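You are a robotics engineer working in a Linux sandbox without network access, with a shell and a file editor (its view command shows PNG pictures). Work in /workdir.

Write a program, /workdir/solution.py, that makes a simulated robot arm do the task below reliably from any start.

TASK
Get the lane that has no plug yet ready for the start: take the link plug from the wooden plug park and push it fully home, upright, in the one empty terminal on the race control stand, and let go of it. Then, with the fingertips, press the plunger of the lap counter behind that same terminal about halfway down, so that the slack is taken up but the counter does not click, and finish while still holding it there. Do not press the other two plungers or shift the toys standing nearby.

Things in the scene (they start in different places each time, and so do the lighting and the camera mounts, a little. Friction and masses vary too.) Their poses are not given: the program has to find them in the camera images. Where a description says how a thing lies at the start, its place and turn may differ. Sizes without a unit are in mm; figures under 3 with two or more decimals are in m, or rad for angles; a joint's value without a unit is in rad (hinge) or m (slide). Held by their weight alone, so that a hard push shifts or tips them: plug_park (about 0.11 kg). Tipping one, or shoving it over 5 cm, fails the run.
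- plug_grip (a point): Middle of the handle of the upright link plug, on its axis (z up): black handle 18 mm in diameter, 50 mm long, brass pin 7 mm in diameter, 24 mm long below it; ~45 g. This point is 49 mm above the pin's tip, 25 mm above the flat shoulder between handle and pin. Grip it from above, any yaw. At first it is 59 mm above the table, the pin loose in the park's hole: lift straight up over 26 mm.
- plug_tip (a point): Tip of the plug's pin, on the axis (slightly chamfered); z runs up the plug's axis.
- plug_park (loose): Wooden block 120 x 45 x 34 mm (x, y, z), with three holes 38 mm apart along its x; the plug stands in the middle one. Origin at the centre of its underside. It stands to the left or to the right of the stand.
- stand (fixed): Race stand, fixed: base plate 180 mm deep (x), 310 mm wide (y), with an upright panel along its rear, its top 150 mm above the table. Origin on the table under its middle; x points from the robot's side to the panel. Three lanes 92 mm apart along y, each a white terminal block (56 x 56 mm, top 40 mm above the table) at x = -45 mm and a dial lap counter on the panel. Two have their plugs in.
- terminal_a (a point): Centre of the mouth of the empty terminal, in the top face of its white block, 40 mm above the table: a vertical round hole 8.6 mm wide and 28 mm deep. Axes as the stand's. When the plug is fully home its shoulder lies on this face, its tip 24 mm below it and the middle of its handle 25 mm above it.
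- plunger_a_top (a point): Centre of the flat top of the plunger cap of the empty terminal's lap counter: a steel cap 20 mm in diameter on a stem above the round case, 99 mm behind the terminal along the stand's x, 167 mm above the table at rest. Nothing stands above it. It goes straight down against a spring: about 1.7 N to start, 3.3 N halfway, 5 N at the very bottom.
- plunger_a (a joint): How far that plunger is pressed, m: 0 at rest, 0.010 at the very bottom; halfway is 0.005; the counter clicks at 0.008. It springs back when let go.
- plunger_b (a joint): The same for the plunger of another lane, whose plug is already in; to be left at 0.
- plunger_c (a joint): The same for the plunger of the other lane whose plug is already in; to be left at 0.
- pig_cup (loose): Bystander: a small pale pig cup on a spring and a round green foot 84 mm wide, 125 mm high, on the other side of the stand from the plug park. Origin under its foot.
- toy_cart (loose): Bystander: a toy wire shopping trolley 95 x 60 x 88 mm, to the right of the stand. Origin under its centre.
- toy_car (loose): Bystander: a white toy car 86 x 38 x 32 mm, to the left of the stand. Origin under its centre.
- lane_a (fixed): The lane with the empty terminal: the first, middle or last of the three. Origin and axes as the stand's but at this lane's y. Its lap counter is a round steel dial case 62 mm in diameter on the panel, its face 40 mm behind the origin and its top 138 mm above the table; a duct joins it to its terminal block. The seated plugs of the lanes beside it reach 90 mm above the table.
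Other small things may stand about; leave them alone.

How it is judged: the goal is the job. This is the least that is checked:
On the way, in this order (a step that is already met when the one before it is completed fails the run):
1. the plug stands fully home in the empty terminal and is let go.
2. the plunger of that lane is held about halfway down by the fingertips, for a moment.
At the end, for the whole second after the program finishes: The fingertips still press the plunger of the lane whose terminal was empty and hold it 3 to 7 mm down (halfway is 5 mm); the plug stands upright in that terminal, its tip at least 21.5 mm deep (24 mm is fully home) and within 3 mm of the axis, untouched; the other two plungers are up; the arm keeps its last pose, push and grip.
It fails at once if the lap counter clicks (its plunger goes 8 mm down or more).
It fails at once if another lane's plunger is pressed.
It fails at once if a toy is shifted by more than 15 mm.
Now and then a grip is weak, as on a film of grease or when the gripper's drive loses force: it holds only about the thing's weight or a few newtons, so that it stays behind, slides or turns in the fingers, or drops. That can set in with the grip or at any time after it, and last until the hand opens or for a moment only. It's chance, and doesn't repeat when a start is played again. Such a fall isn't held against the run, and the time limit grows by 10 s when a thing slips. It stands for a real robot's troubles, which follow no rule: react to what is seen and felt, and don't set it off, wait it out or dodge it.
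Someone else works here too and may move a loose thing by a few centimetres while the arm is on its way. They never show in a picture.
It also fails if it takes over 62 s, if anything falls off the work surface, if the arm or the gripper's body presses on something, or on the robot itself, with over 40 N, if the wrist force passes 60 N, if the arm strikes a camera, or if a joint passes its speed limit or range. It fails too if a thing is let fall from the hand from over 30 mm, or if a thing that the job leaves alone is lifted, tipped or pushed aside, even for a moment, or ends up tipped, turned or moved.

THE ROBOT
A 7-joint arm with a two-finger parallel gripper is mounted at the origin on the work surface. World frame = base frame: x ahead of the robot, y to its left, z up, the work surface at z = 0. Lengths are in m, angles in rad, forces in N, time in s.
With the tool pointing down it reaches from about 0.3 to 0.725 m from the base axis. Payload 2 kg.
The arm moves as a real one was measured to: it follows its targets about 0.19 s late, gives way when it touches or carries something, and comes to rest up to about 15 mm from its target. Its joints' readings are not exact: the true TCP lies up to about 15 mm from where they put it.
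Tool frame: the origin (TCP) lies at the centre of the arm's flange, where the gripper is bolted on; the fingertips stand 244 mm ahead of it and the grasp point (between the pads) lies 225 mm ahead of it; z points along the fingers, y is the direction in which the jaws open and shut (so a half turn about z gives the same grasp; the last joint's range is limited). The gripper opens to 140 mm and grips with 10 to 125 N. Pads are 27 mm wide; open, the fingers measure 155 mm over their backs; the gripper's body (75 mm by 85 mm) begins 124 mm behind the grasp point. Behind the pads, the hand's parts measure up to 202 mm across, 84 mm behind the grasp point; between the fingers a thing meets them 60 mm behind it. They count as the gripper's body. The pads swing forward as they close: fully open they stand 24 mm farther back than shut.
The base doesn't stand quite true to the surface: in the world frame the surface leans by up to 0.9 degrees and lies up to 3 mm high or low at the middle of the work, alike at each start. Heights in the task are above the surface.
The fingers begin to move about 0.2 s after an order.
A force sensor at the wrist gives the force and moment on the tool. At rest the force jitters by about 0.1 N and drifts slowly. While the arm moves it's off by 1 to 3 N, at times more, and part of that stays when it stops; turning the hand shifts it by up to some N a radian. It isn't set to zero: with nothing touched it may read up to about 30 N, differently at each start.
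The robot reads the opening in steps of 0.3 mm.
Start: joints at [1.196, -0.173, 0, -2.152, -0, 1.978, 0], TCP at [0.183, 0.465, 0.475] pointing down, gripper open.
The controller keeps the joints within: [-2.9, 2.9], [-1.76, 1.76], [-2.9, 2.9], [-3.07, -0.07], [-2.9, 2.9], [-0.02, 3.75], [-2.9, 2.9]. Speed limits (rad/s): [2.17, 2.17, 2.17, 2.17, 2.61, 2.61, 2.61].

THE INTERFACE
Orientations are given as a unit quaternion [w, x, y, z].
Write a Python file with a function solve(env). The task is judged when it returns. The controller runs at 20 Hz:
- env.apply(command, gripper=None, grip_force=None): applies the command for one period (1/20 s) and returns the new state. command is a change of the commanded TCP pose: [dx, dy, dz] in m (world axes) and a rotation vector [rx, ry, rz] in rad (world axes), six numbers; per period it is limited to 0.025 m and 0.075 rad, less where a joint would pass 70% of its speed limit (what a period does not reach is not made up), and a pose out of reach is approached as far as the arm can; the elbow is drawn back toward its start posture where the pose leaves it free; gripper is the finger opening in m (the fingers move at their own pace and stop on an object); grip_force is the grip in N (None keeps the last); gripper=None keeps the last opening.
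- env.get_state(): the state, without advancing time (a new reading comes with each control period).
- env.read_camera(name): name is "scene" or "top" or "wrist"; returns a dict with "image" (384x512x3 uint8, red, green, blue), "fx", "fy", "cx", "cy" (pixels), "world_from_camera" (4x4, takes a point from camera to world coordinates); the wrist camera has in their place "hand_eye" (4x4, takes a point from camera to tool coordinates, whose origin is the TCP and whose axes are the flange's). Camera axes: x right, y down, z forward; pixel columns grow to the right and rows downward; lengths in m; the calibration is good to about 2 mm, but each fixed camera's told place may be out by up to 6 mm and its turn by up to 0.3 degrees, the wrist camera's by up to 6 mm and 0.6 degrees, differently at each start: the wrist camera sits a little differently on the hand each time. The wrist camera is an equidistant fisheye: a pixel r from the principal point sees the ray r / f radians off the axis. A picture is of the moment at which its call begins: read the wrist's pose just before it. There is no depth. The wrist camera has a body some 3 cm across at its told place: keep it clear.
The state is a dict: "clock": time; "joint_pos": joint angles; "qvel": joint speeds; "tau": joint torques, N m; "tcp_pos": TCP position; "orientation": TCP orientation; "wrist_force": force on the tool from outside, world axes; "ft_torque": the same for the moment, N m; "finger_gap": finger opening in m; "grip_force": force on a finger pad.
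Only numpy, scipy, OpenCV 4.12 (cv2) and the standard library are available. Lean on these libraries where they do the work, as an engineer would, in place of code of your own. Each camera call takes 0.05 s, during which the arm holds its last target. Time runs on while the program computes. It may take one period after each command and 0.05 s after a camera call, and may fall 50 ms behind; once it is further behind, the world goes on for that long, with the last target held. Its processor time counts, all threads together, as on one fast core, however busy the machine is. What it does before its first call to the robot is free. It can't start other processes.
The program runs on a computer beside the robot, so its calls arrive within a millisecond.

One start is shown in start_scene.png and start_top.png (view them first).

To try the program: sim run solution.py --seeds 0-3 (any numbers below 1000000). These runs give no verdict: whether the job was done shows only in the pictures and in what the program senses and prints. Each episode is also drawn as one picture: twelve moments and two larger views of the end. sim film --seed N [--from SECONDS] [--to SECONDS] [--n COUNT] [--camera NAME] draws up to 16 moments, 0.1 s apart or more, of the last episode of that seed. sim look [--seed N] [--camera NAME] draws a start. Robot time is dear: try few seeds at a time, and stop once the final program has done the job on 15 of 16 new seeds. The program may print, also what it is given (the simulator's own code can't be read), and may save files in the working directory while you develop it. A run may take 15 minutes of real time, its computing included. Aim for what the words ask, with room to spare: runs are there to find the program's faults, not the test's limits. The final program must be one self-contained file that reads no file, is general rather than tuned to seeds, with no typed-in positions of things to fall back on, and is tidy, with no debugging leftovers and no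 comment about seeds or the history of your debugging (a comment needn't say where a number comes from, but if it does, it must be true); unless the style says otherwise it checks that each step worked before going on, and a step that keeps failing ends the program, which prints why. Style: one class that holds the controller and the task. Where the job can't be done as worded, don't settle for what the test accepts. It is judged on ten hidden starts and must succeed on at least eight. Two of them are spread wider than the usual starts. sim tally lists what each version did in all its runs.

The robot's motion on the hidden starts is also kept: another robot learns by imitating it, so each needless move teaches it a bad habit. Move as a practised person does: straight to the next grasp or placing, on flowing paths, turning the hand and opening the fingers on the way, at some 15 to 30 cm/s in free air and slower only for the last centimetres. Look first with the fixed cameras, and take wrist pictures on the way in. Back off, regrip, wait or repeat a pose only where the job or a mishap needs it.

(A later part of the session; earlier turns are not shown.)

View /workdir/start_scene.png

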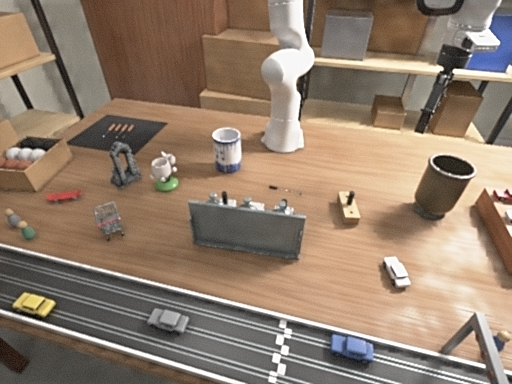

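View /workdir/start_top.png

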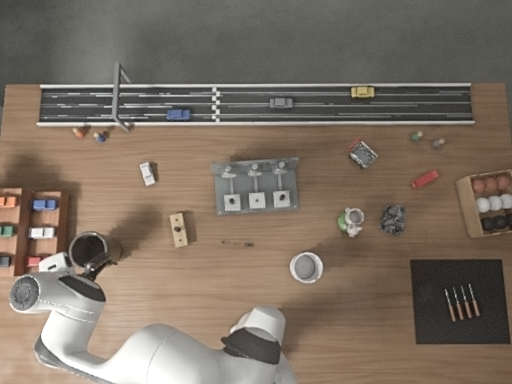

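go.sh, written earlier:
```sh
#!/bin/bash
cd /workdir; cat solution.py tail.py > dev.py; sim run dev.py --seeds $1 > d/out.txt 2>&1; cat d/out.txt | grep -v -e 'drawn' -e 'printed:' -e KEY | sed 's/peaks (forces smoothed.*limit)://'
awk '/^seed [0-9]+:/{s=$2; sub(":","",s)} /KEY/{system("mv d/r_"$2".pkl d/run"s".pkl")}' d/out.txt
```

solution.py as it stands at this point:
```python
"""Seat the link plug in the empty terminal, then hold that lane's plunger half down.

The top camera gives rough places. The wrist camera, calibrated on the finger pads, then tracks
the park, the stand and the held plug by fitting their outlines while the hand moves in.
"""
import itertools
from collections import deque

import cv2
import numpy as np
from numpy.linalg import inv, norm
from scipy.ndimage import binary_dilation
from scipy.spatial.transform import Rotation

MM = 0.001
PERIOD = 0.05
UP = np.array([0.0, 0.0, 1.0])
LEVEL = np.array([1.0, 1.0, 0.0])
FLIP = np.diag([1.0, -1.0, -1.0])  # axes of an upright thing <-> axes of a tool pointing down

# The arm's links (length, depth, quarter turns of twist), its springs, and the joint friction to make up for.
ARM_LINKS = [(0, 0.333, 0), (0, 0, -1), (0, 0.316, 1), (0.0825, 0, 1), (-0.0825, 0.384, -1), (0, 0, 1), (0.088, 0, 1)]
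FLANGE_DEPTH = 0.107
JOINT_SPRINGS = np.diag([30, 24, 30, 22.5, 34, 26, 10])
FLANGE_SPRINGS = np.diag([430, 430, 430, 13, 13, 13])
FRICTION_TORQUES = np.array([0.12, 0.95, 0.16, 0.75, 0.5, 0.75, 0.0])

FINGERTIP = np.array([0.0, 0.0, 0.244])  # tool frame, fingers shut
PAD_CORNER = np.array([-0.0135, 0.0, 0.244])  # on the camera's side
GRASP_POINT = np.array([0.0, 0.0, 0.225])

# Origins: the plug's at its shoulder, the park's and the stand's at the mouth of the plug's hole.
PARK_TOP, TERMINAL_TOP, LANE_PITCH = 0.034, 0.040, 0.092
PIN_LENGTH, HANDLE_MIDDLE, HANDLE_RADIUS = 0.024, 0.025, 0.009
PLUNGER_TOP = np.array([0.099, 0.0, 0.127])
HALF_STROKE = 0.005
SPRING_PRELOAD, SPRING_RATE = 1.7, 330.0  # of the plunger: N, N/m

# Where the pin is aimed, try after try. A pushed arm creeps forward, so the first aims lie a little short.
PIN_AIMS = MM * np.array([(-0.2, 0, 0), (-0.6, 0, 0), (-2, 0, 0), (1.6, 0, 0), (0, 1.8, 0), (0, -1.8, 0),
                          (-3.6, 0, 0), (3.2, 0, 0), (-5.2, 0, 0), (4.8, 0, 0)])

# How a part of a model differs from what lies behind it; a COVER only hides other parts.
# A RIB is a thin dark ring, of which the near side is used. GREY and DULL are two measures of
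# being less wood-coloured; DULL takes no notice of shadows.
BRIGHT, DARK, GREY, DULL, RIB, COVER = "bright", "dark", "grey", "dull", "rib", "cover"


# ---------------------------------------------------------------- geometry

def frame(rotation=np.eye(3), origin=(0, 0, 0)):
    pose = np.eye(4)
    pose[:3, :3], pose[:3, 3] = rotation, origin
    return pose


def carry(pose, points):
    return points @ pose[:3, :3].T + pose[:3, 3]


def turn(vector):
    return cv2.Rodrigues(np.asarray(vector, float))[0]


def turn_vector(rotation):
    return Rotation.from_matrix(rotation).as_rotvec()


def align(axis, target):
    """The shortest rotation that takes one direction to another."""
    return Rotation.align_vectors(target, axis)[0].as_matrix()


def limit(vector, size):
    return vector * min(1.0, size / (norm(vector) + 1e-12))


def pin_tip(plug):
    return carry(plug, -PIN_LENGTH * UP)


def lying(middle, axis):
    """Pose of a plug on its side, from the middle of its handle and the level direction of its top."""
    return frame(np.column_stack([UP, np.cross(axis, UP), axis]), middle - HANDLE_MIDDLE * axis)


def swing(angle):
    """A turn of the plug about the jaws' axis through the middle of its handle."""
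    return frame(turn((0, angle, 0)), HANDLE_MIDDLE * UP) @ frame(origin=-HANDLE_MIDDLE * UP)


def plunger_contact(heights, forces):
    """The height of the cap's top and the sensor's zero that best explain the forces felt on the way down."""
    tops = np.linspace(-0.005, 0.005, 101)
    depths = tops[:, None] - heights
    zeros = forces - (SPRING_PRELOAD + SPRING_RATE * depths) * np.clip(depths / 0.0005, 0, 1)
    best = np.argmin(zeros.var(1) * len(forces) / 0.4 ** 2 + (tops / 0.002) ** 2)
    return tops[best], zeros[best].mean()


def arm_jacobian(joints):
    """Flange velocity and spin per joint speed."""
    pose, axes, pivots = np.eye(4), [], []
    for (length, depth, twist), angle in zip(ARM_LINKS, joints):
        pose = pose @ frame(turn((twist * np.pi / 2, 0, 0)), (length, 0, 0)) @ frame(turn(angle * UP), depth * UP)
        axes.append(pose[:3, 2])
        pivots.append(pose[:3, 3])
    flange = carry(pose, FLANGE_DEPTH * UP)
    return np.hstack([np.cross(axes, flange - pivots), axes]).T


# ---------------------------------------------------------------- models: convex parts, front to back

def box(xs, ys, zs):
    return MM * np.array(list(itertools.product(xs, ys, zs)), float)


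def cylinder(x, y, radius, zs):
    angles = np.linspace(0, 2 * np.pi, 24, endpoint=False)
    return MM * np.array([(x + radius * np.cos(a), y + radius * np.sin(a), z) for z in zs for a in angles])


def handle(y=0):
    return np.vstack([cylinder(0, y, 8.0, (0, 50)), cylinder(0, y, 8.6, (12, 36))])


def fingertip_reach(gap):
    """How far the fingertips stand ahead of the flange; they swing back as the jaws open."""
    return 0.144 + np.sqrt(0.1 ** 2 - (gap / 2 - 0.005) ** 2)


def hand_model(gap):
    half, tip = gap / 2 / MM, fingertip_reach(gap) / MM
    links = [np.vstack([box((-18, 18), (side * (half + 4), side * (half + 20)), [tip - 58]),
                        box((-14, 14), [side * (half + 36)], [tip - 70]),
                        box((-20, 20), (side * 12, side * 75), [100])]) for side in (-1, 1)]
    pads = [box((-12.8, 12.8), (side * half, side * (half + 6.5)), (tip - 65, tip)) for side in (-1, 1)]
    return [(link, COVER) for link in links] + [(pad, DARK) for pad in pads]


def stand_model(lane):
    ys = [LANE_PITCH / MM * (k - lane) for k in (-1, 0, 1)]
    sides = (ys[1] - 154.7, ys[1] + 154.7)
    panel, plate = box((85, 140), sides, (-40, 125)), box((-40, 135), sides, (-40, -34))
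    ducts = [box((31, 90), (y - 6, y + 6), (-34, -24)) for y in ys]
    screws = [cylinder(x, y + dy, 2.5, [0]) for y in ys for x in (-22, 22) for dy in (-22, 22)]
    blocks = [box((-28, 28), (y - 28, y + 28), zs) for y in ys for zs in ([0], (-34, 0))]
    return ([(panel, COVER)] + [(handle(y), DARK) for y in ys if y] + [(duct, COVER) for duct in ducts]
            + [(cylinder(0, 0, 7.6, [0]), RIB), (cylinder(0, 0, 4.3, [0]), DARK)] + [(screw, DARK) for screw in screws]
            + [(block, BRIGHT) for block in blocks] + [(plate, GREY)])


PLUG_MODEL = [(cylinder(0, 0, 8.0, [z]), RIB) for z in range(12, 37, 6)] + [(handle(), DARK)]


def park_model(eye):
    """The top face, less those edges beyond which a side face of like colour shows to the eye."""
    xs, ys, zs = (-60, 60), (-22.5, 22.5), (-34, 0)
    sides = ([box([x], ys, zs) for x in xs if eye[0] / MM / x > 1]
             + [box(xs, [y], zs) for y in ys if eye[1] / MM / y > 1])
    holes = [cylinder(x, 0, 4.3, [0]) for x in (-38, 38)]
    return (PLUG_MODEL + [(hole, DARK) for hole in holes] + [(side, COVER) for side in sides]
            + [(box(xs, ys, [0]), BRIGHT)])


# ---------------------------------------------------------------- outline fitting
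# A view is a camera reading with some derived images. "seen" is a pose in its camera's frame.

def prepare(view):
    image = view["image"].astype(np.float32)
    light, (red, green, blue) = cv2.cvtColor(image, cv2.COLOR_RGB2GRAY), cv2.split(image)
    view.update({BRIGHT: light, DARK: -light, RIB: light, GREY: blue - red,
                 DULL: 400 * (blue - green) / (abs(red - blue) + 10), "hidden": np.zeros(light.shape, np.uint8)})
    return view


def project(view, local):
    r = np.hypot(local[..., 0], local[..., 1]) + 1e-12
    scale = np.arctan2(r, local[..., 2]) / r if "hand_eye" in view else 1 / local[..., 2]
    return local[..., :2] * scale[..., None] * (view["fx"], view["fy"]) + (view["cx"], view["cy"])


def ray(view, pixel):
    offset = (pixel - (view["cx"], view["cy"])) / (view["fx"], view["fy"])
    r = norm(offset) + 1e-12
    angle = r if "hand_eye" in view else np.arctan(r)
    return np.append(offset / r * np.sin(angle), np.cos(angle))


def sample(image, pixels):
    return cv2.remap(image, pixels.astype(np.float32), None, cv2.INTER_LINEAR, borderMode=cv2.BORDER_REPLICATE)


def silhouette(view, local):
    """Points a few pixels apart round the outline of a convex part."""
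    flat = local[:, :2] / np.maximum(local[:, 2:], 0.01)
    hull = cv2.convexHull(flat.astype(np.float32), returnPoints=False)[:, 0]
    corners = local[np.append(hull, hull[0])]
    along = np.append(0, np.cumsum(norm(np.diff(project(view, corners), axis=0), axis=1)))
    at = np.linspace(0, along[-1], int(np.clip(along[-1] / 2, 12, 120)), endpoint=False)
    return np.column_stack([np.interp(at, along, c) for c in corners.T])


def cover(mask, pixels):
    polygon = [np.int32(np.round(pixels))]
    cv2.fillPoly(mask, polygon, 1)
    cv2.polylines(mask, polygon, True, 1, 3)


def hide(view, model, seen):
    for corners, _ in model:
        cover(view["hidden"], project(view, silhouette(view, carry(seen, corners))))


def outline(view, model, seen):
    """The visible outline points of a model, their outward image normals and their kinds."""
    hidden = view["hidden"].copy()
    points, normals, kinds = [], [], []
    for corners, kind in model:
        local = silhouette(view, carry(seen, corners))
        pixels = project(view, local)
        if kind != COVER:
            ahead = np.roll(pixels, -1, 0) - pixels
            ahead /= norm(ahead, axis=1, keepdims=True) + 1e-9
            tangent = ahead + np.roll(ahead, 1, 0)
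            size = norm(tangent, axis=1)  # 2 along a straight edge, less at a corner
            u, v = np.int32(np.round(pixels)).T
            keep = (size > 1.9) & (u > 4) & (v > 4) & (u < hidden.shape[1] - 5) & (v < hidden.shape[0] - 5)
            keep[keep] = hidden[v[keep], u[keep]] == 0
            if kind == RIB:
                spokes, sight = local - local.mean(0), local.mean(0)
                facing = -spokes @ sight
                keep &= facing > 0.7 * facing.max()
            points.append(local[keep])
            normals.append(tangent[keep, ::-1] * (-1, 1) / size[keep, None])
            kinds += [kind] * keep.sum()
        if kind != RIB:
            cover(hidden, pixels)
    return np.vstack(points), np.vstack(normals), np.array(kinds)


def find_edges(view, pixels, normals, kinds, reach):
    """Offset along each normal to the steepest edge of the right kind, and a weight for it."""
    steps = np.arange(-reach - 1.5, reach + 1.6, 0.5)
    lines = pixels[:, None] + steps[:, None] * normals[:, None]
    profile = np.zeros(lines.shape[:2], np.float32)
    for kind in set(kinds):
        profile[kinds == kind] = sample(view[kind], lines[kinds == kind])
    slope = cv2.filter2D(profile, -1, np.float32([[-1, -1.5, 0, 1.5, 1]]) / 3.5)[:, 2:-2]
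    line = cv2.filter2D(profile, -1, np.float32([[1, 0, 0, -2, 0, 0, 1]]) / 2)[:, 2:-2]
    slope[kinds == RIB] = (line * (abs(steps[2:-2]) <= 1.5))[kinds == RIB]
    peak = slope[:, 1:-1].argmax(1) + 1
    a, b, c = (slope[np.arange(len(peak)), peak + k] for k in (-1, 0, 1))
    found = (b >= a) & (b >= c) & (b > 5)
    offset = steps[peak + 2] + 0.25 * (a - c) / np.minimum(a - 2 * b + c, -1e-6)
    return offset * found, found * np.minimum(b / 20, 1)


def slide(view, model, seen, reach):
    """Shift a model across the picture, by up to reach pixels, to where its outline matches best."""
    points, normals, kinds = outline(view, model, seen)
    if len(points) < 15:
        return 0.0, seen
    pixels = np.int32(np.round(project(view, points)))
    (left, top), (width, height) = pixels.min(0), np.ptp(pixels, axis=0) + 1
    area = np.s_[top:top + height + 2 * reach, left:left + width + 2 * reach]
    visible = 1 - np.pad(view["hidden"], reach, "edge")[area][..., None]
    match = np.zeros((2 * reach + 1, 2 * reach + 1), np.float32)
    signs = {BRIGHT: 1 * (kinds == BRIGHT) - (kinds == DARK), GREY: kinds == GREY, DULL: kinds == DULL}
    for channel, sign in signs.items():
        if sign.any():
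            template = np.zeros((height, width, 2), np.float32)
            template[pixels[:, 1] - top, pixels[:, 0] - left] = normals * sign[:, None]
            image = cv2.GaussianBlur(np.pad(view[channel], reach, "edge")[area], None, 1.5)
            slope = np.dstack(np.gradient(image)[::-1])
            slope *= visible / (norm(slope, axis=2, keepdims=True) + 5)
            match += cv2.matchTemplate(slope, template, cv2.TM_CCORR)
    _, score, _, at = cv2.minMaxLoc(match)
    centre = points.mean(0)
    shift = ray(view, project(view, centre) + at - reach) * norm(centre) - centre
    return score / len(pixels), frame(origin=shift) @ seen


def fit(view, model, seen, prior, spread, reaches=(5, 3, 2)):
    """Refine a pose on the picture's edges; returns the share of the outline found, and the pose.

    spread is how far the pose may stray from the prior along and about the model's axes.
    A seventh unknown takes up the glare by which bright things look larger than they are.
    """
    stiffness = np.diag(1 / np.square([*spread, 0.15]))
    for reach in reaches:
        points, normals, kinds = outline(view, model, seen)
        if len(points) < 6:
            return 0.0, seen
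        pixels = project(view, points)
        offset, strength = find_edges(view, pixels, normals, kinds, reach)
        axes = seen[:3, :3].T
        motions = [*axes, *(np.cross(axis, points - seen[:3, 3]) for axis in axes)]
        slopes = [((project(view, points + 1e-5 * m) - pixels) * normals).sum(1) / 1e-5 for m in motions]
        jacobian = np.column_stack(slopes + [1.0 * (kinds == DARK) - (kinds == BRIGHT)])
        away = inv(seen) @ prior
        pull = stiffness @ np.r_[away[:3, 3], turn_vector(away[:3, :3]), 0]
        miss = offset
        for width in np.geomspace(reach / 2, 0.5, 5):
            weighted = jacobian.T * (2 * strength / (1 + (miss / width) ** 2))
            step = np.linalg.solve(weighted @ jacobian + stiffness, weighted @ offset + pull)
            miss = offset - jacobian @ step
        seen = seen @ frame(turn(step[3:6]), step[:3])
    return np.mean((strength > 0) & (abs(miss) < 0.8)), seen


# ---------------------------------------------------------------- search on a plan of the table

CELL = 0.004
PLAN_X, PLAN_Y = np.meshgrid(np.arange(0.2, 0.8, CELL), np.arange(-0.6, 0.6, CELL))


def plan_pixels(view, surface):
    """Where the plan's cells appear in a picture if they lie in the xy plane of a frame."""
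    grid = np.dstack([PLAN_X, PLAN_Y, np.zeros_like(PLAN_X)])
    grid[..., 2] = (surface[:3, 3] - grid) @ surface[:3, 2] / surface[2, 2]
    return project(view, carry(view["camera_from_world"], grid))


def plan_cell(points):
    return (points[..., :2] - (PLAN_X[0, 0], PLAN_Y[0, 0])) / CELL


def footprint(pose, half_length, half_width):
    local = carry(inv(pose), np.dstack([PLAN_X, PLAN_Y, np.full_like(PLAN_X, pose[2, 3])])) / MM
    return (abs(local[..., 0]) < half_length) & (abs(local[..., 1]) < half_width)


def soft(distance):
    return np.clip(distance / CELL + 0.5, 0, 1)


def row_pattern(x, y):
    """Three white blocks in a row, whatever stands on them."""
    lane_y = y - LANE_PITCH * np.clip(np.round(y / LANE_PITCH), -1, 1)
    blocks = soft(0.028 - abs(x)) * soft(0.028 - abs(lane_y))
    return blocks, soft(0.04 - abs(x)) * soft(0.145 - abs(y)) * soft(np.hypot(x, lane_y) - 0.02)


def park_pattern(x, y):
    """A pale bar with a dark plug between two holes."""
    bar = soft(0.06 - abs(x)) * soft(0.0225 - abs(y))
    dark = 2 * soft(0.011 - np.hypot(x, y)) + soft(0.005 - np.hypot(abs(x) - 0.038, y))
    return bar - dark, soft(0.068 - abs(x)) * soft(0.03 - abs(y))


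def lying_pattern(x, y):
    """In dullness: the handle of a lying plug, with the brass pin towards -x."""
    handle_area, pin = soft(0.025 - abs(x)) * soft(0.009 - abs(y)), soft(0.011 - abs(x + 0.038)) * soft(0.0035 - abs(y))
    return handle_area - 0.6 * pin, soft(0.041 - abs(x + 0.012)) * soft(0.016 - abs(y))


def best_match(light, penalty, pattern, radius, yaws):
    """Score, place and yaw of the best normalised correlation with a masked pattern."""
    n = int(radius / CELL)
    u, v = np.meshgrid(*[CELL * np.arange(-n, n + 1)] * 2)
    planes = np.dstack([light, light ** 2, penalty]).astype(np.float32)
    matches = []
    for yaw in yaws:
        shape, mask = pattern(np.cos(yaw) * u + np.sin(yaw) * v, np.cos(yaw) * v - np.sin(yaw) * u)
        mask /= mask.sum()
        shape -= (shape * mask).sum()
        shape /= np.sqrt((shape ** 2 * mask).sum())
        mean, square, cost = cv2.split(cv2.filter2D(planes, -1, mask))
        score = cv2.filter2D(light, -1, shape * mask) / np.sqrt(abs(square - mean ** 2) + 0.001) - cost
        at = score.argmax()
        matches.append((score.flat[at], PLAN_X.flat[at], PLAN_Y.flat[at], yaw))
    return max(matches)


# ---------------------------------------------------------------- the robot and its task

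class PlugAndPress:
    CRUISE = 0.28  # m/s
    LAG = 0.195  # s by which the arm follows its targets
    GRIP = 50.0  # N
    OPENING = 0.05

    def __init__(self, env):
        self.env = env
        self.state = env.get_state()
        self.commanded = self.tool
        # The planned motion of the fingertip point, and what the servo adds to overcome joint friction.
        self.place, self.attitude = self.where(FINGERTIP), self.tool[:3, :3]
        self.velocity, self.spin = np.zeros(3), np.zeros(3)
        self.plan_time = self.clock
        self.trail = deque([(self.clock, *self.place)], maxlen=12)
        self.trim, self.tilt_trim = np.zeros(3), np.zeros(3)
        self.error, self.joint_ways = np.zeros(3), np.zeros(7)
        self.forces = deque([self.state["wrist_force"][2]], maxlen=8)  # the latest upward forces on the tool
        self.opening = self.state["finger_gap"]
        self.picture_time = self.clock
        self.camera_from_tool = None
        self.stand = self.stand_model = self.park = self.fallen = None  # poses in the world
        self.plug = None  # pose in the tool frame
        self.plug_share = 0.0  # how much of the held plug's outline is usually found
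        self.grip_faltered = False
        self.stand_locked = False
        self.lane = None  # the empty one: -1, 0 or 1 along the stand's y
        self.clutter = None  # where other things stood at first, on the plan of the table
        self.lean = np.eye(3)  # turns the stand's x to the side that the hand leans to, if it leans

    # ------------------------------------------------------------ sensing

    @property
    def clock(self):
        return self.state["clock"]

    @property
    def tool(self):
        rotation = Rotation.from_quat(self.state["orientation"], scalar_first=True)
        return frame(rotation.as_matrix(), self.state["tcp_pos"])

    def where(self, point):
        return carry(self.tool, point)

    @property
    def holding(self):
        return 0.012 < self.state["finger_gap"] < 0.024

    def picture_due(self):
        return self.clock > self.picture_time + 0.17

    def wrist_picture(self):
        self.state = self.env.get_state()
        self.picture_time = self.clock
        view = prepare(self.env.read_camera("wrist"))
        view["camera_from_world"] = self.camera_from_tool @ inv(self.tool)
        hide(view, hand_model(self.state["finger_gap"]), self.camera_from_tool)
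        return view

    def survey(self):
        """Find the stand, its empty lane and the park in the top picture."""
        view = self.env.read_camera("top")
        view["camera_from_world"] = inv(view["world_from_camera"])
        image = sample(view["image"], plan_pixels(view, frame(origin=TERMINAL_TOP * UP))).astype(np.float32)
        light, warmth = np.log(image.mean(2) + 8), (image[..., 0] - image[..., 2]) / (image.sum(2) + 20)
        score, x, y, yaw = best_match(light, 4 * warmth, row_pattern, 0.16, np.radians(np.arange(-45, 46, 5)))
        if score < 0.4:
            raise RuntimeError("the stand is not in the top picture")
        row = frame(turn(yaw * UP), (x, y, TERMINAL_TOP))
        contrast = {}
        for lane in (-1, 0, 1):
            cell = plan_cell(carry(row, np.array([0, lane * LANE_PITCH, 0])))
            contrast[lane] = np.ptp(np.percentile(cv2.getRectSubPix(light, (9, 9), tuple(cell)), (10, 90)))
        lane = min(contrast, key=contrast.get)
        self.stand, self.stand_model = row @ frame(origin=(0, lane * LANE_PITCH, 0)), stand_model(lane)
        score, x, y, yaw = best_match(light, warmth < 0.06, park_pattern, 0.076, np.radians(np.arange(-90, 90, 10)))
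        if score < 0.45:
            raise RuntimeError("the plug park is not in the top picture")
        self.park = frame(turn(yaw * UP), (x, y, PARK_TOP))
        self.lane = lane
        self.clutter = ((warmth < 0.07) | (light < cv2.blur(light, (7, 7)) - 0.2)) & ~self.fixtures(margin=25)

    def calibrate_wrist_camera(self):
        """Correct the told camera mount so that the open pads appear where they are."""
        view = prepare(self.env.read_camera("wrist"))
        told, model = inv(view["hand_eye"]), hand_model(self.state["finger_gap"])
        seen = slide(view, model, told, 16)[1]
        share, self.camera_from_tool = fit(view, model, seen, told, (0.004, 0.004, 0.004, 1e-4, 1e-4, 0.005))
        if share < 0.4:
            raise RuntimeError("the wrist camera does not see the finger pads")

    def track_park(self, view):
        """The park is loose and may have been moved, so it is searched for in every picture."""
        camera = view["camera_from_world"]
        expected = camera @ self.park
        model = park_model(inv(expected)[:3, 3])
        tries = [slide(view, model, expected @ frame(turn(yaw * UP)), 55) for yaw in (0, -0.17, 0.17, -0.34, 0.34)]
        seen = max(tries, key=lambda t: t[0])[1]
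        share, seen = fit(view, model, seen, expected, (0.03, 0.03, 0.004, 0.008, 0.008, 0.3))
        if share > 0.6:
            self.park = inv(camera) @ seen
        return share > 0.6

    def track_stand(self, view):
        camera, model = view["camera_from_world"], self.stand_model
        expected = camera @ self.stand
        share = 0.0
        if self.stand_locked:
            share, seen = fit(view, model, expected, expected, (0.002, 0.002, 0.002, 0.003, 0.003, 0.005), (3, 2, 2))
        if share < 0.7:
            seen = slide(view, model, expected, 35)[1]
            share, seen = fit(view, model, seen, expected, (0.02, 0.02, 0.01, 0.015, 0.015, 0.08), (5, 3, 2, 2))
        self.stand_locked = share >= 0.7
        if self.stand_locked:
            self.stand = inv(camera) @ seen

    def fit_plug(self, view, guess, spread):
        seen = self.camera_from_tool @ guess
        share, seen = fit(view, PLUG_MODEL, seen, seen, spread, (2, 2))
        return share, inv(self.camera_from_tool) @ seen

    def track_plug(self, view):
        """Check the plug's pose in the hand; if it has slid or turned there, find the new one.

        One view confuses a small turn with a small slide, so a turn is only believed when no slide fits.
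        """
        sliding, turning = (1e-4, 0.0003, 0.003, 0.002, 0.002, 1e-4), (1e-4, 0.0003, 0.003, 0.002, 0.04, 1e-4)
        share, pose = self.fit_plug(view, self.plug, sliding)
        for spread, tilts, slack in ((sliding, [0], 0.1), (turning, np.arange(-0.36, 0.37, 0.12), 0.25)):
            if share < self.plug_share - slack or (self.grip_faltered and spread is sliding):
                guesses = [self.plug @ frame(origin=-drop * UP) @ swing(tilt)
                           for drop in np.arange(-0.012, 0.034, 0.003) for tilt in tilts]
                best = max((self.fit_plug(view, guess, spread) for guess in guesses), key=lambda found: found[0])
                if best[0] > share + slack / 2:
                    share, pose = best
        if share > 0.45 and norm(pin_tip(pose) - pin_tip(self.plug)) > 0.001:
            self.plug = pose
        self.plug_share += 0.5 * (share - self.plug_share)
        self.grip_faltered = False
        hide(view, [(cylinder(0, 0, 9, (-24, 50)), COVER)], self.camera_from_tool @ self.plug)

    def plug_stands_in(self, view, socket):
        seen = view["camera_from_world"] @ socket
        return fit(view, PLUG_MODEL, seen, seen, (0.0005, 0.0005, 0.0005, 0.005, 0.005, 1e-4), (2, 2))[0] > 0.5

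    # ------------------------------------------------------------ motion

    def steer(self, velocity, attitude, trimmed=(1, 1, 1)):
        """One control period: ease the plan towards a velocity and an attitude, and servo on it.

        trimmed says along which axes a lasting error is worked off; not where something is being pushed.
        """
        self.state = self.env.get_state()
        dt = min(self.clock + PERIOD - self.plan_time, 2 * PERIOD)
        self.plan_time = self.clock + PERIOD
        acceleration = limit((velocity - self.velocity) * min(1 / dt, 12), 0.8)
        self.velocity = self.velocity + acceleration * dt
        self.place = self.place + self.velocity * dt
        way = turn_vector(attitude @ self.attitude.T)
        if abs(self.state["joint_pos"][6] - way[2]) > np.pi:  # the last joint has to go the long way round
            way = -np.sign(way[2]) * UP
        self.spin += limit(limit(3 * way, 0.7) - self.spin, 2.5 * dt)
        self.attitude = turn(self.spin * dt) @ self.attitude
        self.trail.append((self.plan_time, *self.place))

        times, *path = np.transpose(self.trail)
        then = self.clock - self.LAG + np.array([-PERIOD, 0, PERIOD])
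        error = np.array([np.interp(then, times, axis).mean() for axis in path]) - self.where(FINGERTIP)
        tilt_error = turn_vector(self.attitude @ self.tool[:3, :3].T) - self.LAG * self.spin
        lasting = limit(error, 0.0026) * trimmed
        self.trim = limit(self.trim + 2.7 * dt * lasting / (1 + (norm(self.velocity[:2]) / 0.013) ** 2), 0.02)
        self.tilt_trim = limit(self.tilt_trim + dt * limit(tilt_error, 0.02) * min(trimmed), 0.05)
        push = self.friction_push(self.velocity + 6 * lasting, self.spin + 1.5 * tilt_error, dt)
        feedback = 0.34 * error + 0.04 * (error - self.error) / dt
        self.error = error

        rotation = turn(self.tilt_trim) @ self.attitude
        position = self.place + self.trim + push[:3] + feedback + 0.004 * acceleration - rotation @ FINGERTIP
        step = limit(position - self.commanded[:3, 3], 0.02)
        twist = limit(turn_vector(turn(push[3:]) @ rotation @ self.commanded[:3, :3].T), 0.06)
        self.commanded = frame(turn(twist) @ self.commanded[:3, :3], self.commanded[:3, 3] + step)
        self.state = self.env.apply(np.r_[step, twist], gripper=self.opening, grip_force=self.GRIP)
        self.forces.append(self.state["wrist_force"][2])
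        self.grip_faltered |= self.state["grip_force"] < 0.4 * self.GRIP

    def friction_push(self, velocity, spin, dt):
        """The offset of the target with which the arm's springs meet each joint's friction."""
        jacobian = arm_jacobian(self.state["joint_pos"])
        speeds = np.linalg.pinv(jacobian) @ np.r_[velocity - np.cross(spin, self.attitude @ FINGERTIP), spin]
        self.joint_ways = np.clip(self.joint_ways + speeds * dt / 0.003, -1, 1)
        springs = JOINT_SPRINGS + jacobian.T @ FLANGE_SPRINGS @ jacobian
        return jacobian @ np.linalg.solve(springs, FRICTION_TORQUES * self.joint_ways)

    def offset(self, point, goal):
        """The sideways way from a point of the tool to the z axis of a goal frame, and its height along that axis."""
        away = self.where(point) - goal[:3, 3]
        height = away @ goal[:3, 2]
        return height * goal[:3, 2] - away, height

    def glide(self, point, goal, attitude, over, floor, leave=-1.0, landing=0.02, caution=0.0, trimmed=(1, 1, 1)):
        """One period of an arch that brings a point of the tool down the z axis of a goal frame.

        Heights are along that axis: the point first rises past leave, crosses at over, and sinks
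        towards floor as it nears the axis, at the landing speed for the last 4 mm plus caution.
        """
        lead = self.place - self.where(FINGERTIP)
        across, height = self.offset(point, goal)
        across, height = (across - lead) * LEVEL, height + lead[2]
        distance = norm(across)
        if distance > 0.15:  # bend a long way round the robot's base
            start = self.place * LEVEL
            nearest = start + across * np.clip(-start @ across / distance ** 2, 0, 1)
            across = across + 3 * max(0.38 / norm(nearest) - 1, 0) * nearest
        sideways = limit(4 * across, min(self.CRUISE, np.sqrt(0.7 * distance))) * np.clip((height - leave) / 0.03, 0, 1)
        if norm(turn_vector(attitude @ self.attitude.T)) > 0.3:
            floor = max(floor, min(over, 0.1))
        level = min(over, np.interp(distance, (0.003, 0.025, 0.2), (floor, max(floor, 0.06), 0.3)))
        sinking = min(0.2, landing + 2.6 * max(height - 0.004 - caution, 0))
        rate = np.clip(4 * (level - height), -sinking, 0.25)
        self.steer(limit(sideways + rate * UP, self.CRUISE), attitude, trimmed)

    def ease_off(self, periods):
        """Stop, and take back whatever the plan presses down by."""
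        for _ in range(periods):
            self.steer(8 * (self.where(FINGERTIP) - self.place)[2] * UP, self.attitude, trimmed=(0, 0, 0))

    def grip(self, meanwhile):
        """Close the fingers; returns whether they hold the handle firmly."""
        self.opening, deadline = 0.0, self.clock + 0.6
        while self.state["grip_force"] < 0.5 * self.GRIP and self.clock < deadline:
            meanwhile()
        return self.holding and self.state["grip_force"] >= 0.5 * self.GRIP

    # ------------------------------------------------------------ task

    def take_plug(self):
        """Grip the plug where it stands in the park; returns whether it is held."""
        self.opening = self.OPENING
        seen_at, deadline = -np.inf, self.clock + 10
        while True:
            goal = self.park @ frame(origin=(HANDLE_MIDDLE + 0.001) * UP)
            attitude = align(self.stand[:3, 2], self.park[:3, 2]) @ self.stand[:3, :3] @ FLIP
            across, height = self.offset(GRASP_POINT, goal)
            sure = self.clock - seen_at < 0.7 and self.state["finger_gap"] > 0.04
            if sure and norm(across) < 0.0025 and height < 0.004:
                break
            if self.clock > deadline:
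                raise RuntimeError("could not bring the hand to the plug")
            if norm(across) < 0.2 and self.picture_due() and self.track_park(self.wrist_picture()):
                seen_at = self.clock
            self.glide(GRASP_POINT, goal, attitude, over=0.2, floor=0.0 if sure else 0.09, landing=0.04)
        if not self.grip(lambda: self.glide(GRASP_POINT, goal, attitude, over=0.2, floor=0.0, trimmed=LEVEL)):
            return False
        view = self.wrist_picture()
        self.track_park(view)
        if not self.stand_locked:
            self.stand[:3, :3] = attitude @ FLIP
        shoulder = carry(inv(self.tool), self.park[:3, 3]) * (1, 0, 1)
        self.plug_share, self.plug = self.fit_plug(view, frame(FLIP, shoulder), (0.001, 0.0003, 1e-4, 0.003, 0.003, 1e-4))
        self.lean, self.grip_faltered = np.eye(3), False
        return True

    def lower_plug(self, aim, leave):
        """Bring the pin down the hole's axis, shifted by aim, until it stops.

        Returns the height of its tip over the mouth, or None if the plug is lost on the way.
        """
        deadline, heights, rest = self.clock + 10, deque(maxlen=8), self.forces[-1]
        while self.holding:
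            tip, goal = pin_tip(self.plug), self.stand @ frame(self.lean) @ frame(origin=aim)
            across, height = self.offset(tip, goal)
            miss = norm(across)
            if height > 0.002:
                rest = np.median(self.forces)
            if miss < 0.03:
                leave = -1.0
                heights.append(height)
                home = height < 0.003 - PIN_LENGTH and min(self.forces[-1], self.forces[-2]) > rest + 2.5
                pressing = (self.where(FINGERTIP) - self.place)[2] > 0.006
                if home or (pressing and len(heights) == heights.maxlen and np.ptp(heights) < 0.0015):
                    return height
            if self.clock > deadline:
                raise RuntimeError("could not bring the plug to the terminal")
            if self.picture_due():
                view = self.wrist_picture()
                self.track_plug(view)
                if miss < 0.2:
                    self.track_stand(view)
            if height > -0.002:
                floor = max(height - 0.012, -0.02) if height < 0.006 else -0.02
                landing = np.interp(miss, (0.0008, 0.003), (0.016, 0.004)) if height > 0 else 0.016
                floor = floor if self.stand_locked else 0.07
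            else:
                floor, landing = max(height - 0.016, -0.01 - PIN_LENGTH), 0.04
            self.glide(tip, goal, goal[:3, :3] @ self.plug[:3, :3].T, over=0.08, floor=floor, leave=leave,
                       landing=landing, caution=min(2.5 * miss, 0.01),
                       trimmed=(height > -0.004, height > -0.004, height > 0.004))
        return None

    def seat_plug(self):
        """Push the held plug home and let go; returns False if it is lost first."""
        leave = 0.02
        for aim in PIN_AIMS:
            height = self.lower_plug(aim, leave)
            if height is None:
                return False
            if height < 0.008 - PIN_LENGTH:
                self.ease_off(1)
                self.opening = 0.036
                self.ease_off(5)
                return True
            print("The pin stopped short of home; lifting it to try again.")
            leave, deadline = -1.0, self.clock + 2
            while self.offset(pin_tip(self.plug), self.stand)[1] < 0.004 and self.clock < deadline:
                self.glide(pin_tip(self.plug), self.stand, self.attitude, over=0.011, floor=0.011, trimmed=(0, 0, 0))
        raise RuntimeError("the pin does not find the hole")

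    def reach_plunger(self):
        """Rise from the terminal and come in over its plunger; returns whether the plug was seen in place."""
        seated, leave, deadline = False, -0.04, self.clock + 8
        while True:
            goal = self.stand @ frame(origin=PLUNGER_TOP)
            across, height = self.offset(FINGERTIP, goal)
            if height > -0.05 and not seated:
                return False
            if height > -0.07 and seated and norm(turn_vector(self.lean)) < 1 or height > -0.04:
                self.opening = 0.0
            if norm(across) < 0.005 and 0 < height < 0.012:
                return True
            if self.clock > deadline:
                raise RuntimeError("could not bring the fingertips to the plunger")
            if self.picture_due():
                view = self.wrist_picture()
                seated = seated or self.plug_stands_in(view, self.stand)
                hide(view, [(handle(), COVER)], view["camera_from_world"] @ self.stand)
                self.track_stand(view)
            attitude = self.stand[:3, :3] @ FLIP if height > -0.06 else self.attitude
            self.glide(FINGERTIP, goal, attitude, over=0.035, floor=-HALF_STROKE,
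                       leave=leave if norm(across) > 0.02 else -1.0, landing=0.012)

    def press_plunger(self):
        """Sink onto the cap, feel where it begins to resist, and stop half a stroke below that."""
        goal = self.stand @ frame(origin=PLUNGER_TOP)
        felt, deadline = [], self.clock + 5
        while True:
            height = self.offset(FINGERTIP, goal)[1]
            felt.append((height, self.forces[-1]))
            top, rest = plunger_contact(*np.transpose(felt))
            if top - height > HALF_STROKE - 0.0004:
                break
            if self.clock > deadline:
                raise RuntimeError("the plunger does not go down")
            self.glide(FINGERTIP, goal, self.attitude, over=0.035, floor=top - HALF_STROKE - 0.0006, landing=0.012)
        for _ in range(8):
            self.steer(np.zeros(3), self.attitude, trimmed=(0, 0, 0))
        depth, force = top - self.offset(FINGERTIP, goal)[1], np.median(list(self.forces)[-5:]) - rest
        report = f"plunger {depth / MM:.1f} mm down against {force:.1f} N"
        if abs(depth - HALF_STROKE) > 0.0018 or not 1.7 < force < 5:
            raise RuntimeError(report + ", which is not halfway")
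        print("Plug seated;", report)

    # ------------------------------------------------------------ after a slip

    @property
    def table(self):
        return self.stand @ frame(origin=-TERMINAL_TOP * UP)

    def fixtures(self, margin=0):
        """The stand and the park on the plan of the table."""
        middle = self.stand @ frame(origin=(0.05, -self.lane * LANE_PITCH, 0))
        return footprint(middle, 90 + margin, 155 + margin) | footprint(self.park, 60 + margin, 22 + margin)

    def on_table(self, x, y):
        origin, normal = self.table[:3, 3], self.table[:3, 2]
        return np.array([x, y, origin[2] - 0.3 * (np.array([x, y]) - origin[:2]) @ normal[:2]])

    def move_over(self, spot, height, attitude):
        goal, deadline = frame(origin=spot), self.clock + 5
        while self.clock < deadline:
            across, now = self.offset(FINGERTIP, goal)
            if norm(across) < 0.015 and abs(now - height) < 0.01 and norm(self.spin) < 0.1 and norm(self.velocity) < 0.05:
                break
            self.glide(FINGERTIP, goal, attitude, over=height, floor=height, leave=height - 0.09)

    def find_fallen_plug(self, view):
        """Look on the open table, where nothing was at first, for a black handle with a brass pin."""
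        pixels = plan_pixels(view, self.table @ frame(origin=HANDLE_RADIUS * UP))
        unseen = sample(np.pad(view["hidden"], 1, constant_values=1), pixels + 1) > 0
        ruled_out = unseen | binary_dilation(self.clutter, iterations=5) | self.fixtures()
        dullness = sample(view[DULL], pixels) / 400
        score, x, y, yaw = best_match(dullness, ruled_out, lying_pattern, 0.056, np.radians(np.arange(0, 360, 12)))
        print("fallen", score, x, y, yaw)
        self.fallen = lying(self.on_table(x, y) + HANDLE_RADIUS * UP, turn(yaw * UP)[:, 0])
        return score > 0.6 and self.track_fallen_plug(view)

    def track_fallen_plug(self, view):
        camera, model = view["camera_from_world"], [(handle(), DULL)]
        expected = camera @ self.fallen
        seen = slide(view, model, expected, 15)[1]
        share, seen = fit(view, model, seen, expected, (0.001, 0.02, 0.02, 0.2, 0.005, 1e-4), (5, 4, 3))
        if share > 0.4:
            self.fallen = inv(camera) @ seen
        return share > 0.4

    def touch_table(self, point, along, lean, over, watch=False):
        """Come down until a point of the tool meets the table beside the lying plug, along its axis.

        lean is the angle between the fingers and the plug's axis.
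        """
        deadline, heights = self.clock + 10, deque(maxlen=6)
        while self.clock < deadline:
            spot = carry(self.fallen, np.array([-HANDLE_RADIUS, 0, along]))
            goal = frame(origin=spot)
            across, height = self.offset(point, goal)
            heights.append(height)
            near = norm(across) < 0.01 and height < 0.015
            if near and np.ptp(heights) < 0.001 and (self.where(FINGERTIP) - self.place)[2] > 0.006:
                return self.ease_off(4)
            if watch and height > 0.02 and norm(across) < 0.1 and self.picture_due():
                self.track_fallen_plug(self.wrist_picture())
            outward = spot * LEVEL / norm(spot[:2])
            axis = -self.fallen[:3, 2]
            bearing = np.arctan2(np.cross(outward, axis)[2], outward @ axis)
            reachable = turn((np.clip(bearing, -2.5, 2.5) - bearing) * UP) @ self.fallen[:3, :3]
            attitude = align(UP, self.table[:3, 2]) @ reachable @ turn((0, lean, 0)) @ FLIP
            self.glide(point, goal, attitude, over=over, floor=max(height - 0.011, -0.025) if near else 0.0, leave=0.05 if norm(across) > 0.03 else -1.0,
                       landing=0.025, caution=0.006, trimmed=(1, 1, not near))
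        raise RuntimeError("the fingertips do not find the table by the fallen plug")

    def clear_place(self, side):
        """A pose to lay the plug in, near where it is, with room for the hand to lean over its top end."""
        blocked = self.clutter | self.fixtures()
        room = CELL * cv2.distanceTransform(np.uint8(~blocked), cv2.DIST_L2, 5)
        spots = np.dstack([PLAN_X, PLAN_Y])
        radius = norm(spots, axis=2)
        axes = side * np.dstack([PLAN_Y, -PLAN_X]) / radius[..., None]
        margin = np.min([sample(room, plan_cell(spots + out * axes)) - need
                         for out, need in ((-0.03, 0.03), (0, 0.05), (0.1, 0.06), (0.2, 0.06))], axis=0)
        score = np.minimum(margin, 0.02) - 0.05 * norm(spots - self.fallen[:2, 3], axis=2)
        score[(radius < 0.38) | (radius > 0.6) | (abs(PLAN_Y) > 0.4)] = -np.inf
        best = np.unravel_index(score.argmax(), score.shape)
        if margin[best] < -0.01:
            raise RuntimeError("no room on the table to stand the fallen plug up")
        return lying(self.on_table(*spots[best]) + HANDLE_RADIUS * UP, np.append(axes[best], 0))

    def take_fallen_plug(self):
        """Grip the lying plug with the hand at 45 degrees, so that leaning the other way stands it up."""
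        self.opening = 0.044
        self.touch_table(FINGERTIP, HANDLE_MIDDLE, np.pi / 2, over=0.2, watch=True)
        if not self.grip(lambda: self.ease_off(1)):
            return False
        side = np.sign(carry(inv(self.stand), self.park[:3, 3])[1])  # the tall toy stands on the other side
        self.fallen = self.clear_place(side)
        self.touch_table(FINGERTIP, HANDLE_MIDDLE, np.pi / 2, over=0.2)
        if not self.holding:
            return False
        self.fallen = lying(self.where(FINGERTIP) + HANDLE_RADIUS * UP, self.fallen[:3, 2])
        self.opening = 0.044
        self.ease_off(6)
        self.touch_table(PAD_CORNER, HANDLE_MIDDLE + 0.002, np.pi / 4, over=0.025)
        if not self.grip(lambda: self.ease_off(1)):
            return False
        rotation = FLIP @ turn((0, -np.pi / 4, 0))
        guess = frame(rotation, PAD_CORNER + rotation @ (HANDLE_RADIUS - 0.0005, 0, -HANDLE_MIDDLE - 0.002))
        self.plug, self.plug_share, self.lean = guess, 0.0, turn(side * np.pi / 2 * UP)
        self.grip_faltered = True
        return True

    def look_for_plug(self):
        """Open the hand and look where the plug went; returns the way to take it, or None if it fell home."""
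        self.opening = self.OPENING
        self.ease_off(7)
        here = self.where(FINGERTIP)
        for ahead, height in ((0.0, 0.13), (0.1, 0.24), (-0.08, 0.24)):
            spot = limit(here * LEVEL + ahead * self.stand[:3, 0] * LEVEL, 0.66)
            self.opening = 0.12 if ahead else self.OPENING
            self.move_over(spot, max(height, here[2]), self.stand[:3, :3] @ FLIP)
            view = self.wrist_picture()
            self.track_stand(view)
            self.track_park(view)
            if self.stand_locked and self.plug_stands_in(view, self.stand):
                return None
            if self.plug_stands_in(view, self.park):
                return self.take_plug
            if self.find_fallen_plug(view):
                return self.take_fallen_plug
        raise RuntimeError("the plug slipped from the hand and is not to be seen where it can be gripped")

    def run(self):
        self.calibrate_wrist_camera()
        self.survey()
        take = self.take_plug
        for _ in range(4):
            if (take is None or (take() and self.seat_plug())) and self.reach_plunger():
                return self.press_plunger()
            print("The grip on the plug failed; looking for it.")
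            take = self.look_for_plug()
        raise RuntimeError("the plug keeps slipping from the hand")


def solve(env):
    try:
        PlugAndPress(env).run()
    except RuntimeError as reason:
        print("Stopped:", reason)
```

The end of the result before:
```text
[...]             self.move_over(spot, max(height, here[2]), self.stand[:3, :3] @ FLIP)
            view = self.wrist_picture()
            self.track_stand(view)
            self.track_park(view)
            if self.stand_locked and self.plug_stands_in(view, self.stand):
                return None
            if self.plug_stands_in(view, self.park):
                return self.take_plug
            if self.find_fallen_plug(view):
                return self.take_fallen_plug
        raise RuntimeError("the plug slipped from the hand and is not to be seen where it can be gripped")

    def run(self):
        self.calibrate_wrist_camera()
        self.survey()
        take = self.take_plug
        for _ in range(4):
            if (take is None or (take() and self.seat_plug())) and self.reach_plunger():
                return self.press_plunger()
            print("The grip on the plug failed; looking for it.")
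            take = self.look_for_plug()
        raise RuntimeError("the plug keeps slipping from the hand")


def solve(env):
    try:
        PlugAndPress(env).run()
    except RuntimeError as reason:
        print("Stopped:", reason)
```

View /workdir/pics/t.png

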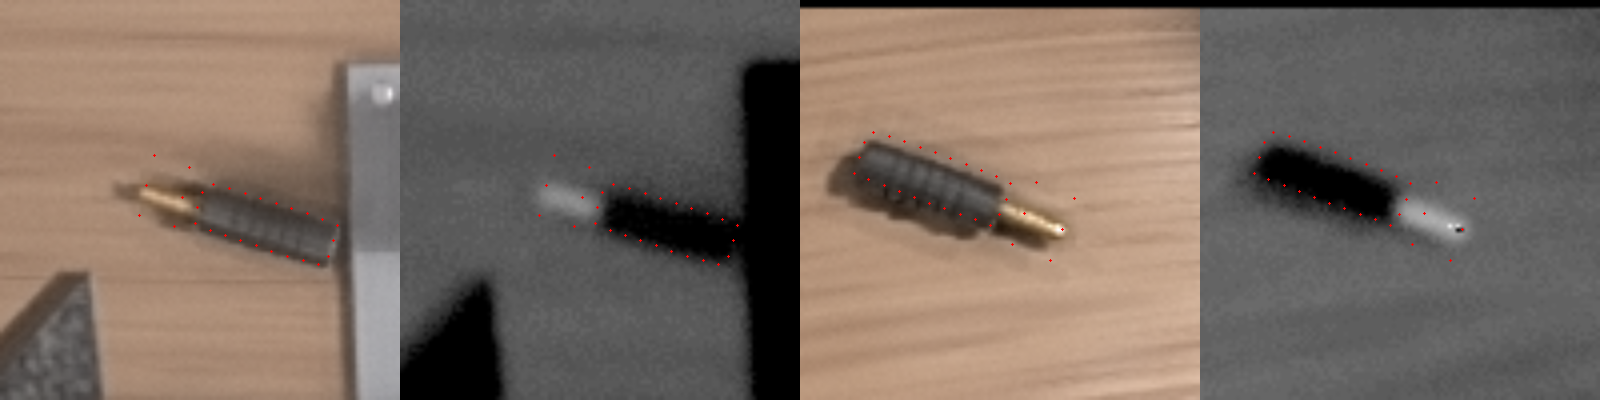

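```bash
cd /workdir; python3 - <<'E'
s=open('solution.py').read()
def rep(a,b):
    global s
    assert s.count(a)==1,(a,s.count(a)); s=s.replace(a,b)
rep('''# A RIB is a thin dark ring, of which the near side is used. GREY and DULL are two measures of
# being less wood-coloured; DULL takes no notice of shadows.
BRIGHT, DARK, GREY, DULL, RIB, COVER = "bright", "dark", "grey", "dull", "rib", "cover"''','''# A RIB is a thin dark ring, of which the near side is used.
BRIGHT, DARK, GREY, RIB, COVER = "bright", "dark", "grey", "rib", "cover"''')
a=s.index("def prepare");b=s.index("def project")
s=s[:a]+'''def prepare(view):
    image = view["image"].astype(np.float32)
    light = cv2.cvtColor(image, cv2.COLOR_RGB2GRAY)
    view.update({BRIGHT: light, DARK: -light, RIB: light, GREY: image[..., 2] - image[..., 0],
                 "hidden": np.zeros(light.shape, np.uint8)})
    return view


'''+s[b:]
rep("    signs = {BRIGHT: 1 * (kinds == BRIGHT) - (kinds == DARK), GREY: kinds == GREY, DULL: kinds == DULL}\n    for channel, sign in signs.items():","    for channel, sign in ((BRIGHT, 1 * (kinds == BRIGHT) - (kinds == DARK)), (GREY, kinds == GREY)):")
a=s.index("def lying_pattern");b=s.index("def best_match")
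s=s[:a]+'''def lying_pattern(x, y):
    """In yellowness: the black handle of a lying plug, with the brass pin towards -x."""
    black, brass = soft(0.025 - abs(x)) * soft(0.009 - abs(y)), soft(0.011 - abs(x + 0.038)) * soft(0.0035 - abs(y))
    return 0.6 * brass - black, soft(0.041 - abs(x + 0.012)) * soft(0.016 - abs(y))


'''+s[b:]
rep("        leave = 0.02\n","        leave = 0.028\n")
rep("    def reach_plunger(self):","    def reach_plunger(self, seated=False):")
rep("seated, leave, deadline = False, -0.04, self.clock + 8","deadline = self.clock + 10")
rep("leave=leave if norm(across) > 0.02","leave=-0.04 if norm(across) > 0.02")
rep("if height > -0.07 and seated and norm(turn_vector(self.lean)) < 1 or height > -0.04:","if height > -0.07 and seated:")
a=s.index("    # ------------------------------------------------------------ after a slip");b=s.index("def solve(env)")
s=s[:a]+'''    # ------------------------------------------------------------ after a slip

    def fixtures(self, margin=0):
        """The stand and the park on the plan of the table."""
        middle = self.stand @ frame(origin=(0.05, -self.lane * LANE_PITCH, 0))
        return footprint(middle, 90 + margin, 155 + margin) | footprint(self.park, 60 + margin, 22 + margin)

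    def lying(self, x, y, axis):
        """Pose of a plug on its side on the table, from the middle of its handle and the way to its top."""
        middle = np.array([x, y, self.stand[2, 3] - TERMINAL_TOP + HANDLE_RADIUS])
        rotation = align(UP, self.stand[:3, 2]) @ np.column_stack([UP, np.cross(axis, UP), axis])
        return frame(rotation, middle - HANDLE_MIDDLE * axis)

    def find_fallen_plug(self, view):
        """Look on the open table, away from the panel and from other things, for the plug's colours."""
        pixels = plan_pixels(view, self.stand[2, 3] - TERMINAL_TOP + HANDLE_RADIUS)
        red, green, blue = cv2.split(sample(view["image"], pixels).astype(np.float32))
        yellowness = (green - blue) / (abs(red - blue) + 10)  # the same in light and shadow
        unseen = sample(np.pad(view["hidden"], 1, constant_values=1), pixels + 1) > 0
        panel = footprint(self.stand @ frame(origin=(0.13, -self.lane * LANE_PITCH, 0)), 60, 210)
        ruled_out = unseen | panel | self.fixtures() | binary_dilation(self.clutter, iterations=6)
        score, x, y, yaw = best_match(yellowness, ruled_out, lying_pattern, 0.056, np.radians(np.arange(0, 360, 12)))
        print("fallen", score, x, y, yaw)
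        self.fallen = self.lying(x, y, turn(yaw * UP)[:, 0])
        return score > 0.68 and 0.28 < np.hypot(x, y) < 0.72

    def clear_place(self, side):
        """A pose to lay the plug in, near where it is, with room for the hand to lean over its top end."""
        room = CELL * cv2.distanceTransform(np.uint8(~(self.clutter | self.fixtures())), cv2.DIST_L2, 5)
        spots = np.dstack([PLAN_X, PLAN_Y])
        radius = norm(spots, axis=2)
        axes = side * np.dstack([PLAN_Y, -PLAN_X]) / radius[..., None]
        margin = np.min([sample(room, plan_cell(spots + out * axes)) - need
                         for out, need in ((-0.03, 0.03), (0, 0.05), (0.1, 0.06), (0.2, 0.06))], axis=0)
        score = np.minimum(margin, 0.02) - 0.05 * norm(spots - self.fallen[:2, 3], axis=2)
        score[(radius < 0.38) | (radius > 0.6) | (abs(PLAN_Y) > 0.35)] = -np.inf
        best = np.unravel_index(score.argmax(), score.shape)
        if margin[best] < -0.01:
            raise RuntimeError("no room on the table to stand the fallen plug up")
        return self.lying(*spots[best], np.append(axes[best], 0))

    def hand_on_fallen_plug(self, angle):
        """The spot of table under the lying handle, and the hand's attitude at an angle to the plug's axis."""
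        spot = carry(self.fallen, np.array([-HANDLE_RADIUS, 0, HANDLE_MIDDLE]))
        bearing = np.angle(complex(*-self.fallen[:2, 2]) / complex(*spot[:2]))
        within_range = turn((np.clip(bearing, -2.5, 2.5) - bearing) * UP)  # the jaws turn the plug the rest of the way
        return spot, within_range @ self.fallen[:3, :3] @ turn((0, angle, 0)) @ FLIP

    def move_over(self, spot, attitude, height):
        goal, deadline = frame(origin=spot), self.clock + 8
        while True:
            across, now = self.offset(FINGERTIP, goal)
            if max(norm(across), abs(now - height)) < 0.015 and norm(turn_vector(attitude @ self.attitude.T)) < 0.1:
                return
            if self.clock > deadline:
                raise RuntimeError("could not bring the hand over the place to look at")
            self.glide(FINGERTIP, goal, attitude, over=max(height, 0.2), floor=height, leave=min(height - 0.05, 0.17))

    def touch_table(self, point, spot, attitude, over):
        """Come down until a point of the tool meets the table at a spot."""
        goal, deadline, heights = frame(origin=spot), self.clock + 10, deque(maxlen=6)
        while self.clock < deadline:
            across, height = self.offset(point, goal)
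            heights.append(height)
            near = norm(across) < 0.01 and height < 0.018
            if near and self.stalled(heights):
                return self.ease_off(4)
            self.glide(point, goal, attitude, over=over, floor=max(height - 0.012, -0.03) if near else 0.0,
                       leave=0.08 if norm(across) > 0.03 else -1.0, landing=0.025, caution=0.008, trimmed=(1, 1, not near))
        raise RuntimeError("the fingertips do not find the table")

    def take_fallen_plug(self):
        """Lay the plug in a clear place and grip it there at 45 degrees, so that leaning back stands it up."""
        self.opening = self.OPENING
        self.move_over(*self.hand_on_fallen_plug(np.pi / 2), height=0.11)
        if not self.find_fallen_plug(self.wrist_picture()):
            return False
        self.opening = 0.04
        self.touch_table(FINGERTIP, *self.hand_on_fallen_plug(np.pi / 2), over=0.2)
        if not self.grip(lambda: self.ease_off(1)):
            return False
        side = np.sign(carry(inv(self.stand), self.park[:3, 3])[1])  # lean away from the tall toy, which faces the park
        self.fallen = self.clear_place(side)
        self.touch_table(FINGERTIP, *self.hand_on_fallen_plug(np.pi / 2), over=0.2)
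        if not self.holding:
            return False
        self.opening = 0.04
        self.ease_off(6)
        self.touch_table(PAD_CORNER, *self.hand_on_fallen_plug(np.pi / 4), over=0.03)
        if not self.grip(lambda: self.ease_off(1)):
            return False
        rotation = FLIP @ turn((0, -np.pi / 4, 0))
        self.plug = frame(rotation, PAD_CORNER + rotation @ (HANDLE_RADIUS, 0, -HANDLE_MIDDLE))
        self.lean, self.plug_share, self.grip_faltered = turn(side * np.pi / 2 * UP), 0.0, True
        return True

    def look_for_plug(self):
        """Open the hand and see where the plug is; returns the way to take it, or None if it fell home."""
        self.opening = self.OPENING
        self.ease_off(7)
        below = self.where(FINGERTIP) * LEVEL
        for ahead in (None, 0.1, -0.08):
            if ahead:
                self.opening = 0.12
                self.move_over(limit(below + ahead * self.stand[:3, 0] * LEVEL, 0.66), self.stand[:3, :3] @ FLIP, 0.24)
            view = self.wrist_picture()
            self.track_stand(view)
            if self.stand_locked and self.plug_stands_in(view, self.stand):
                return None
            if self.track_park(view) and self.plug_stands_in(view, self.park):
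                return self.take_plug
            if self.find_fallen_plug(view):
                return self.take_fallen_plug
        raise RuntimeError("the plug slipped from the hand and is not to be seen where it can be gripped")

    def run(self):
        self.calibrate_wrist_camera()
        self.survey()
        take = self.take_plug
        for _ in range(4):
            if (take is None or (take() and self.seat_plug())) and self.reach_plunger(seated=take is None):
                return self.press_plunger()
            print("The plug is neither held nor home; looking for it.")
            take = self.look_for_plug()
        raise RuntimeError("the plug keeps slipping from the hand")


'''+s[b:]
a=s.index("def lying(middle");b=s.index("def swing(");s=s[:a]+s[b:]
a=s.index("def plan_pixels");b=s.index("def plan_cell")
s=s[:a]+'''def plan_pixels(view, height):
    """Where the plan's cells appear in a picture if they lie at a given height."""
    return project(view, carry(view["camera_from_world"], np.dstack([PLAN_X, PLAN_Y, np.full_like(PLAN_X, height)])))


'''+s[b:]
rep("plan_pixels(view, frame(origin=TERMINAL_TOP * UP))","plan_pixels(view, TERMINAL_TOP)")
rep('''                pressing = (self.where(FINGERTIP) - self.place)[2] > 0.006
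                if home or (pressing and len(heights) == heights.maxlen and np.ptp(heights) < 0.0015):''','''                if home or self.stalled(heights):''')
rep('''    def ease_off(''','''    def stalled(self, heights):
        """Whether the plan presses on down while the latest heights stay the same."""
        pressing = (self.where(FINGERTIP) - self.place)[2] > 0.006
        return pressing and len(heights) == heights.maxlen and np.ptp(heights) < 0.0012

    def ease_off(''')
open('solution.py','w').write(s)
E
echo "DROP_LO,DROP_HI,DROP_F=.65,.85,.0" > dcfg.py; ./go.sh 20-23 dcfg.py drop.py; ls -t pics | head -4
```

```text
seed 20: ran (29.79 s, 1.09 s of it while the program computed)
   {'wrist_N': 10.34, 'joint_speed': 0.45}
    The plug is neither held nor home; looking for it.
    fallen 0.80046105 0.5400000000000003 -0.2959999999999997 1.4660765716752369
    fallen 0.7964104 0.5320000000000003 -0.2959999999999997 1.4660765716752369
    Stopped: could not bring the plug to the terminal
seed 21: ran (10.27 s, 1.38 s of it while the program computed)
   {'wrist_N': 3.38, 'joint_speed': 0.36}
    The plug is neither held nor home; looking for it.
    fallen 0.3921552 0.5920000000000003 0.46000000000000096 0.8377580409572782
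    fallen 0.40876746 0.6640000000000004 -0.1799999999999996 1.4660765716752369
    fallen 0.42392617 0.23600000000000004 -0.2719999999999997 2.722713633111154
    Stopped: the plug slipped from the hand and is not to be seen where it can be gripped
seed 22: ran (29.28 s, 1.13 s of it while the program computed)
   {'wrist_N': 11.17, 'joint_speed': 0.47}
    The plug is neither held nor home; looking for it.
    fallen 0.82012963 0.49200000000000027 -0.09599999999999953 1.4660765716752369
    fallen 0.87618 0.48800000000000027 -0.09599999999999953 1.4660765716752369
    Stopped: could not bring the plug to the terminal
seed 23: ran (36.48 s, 1.07 s of it while the program computed)
   {'wrist_N': 14.5, 'joint_speed': 0.52}
    The plug is neither held nor home; looking for it.
    fallen 0.81430763 0.46400000000000025 0.11600000000000066 4.60766922526503
    fallen 0.72936493 0.4280000000000002 0.12000000000000066 1.4660765716752369
    Stopped: could not bring the plug to the terminal
4 run
film_40_23.png
film_40_22.png
film_40_21.png
film_40_20.png
```

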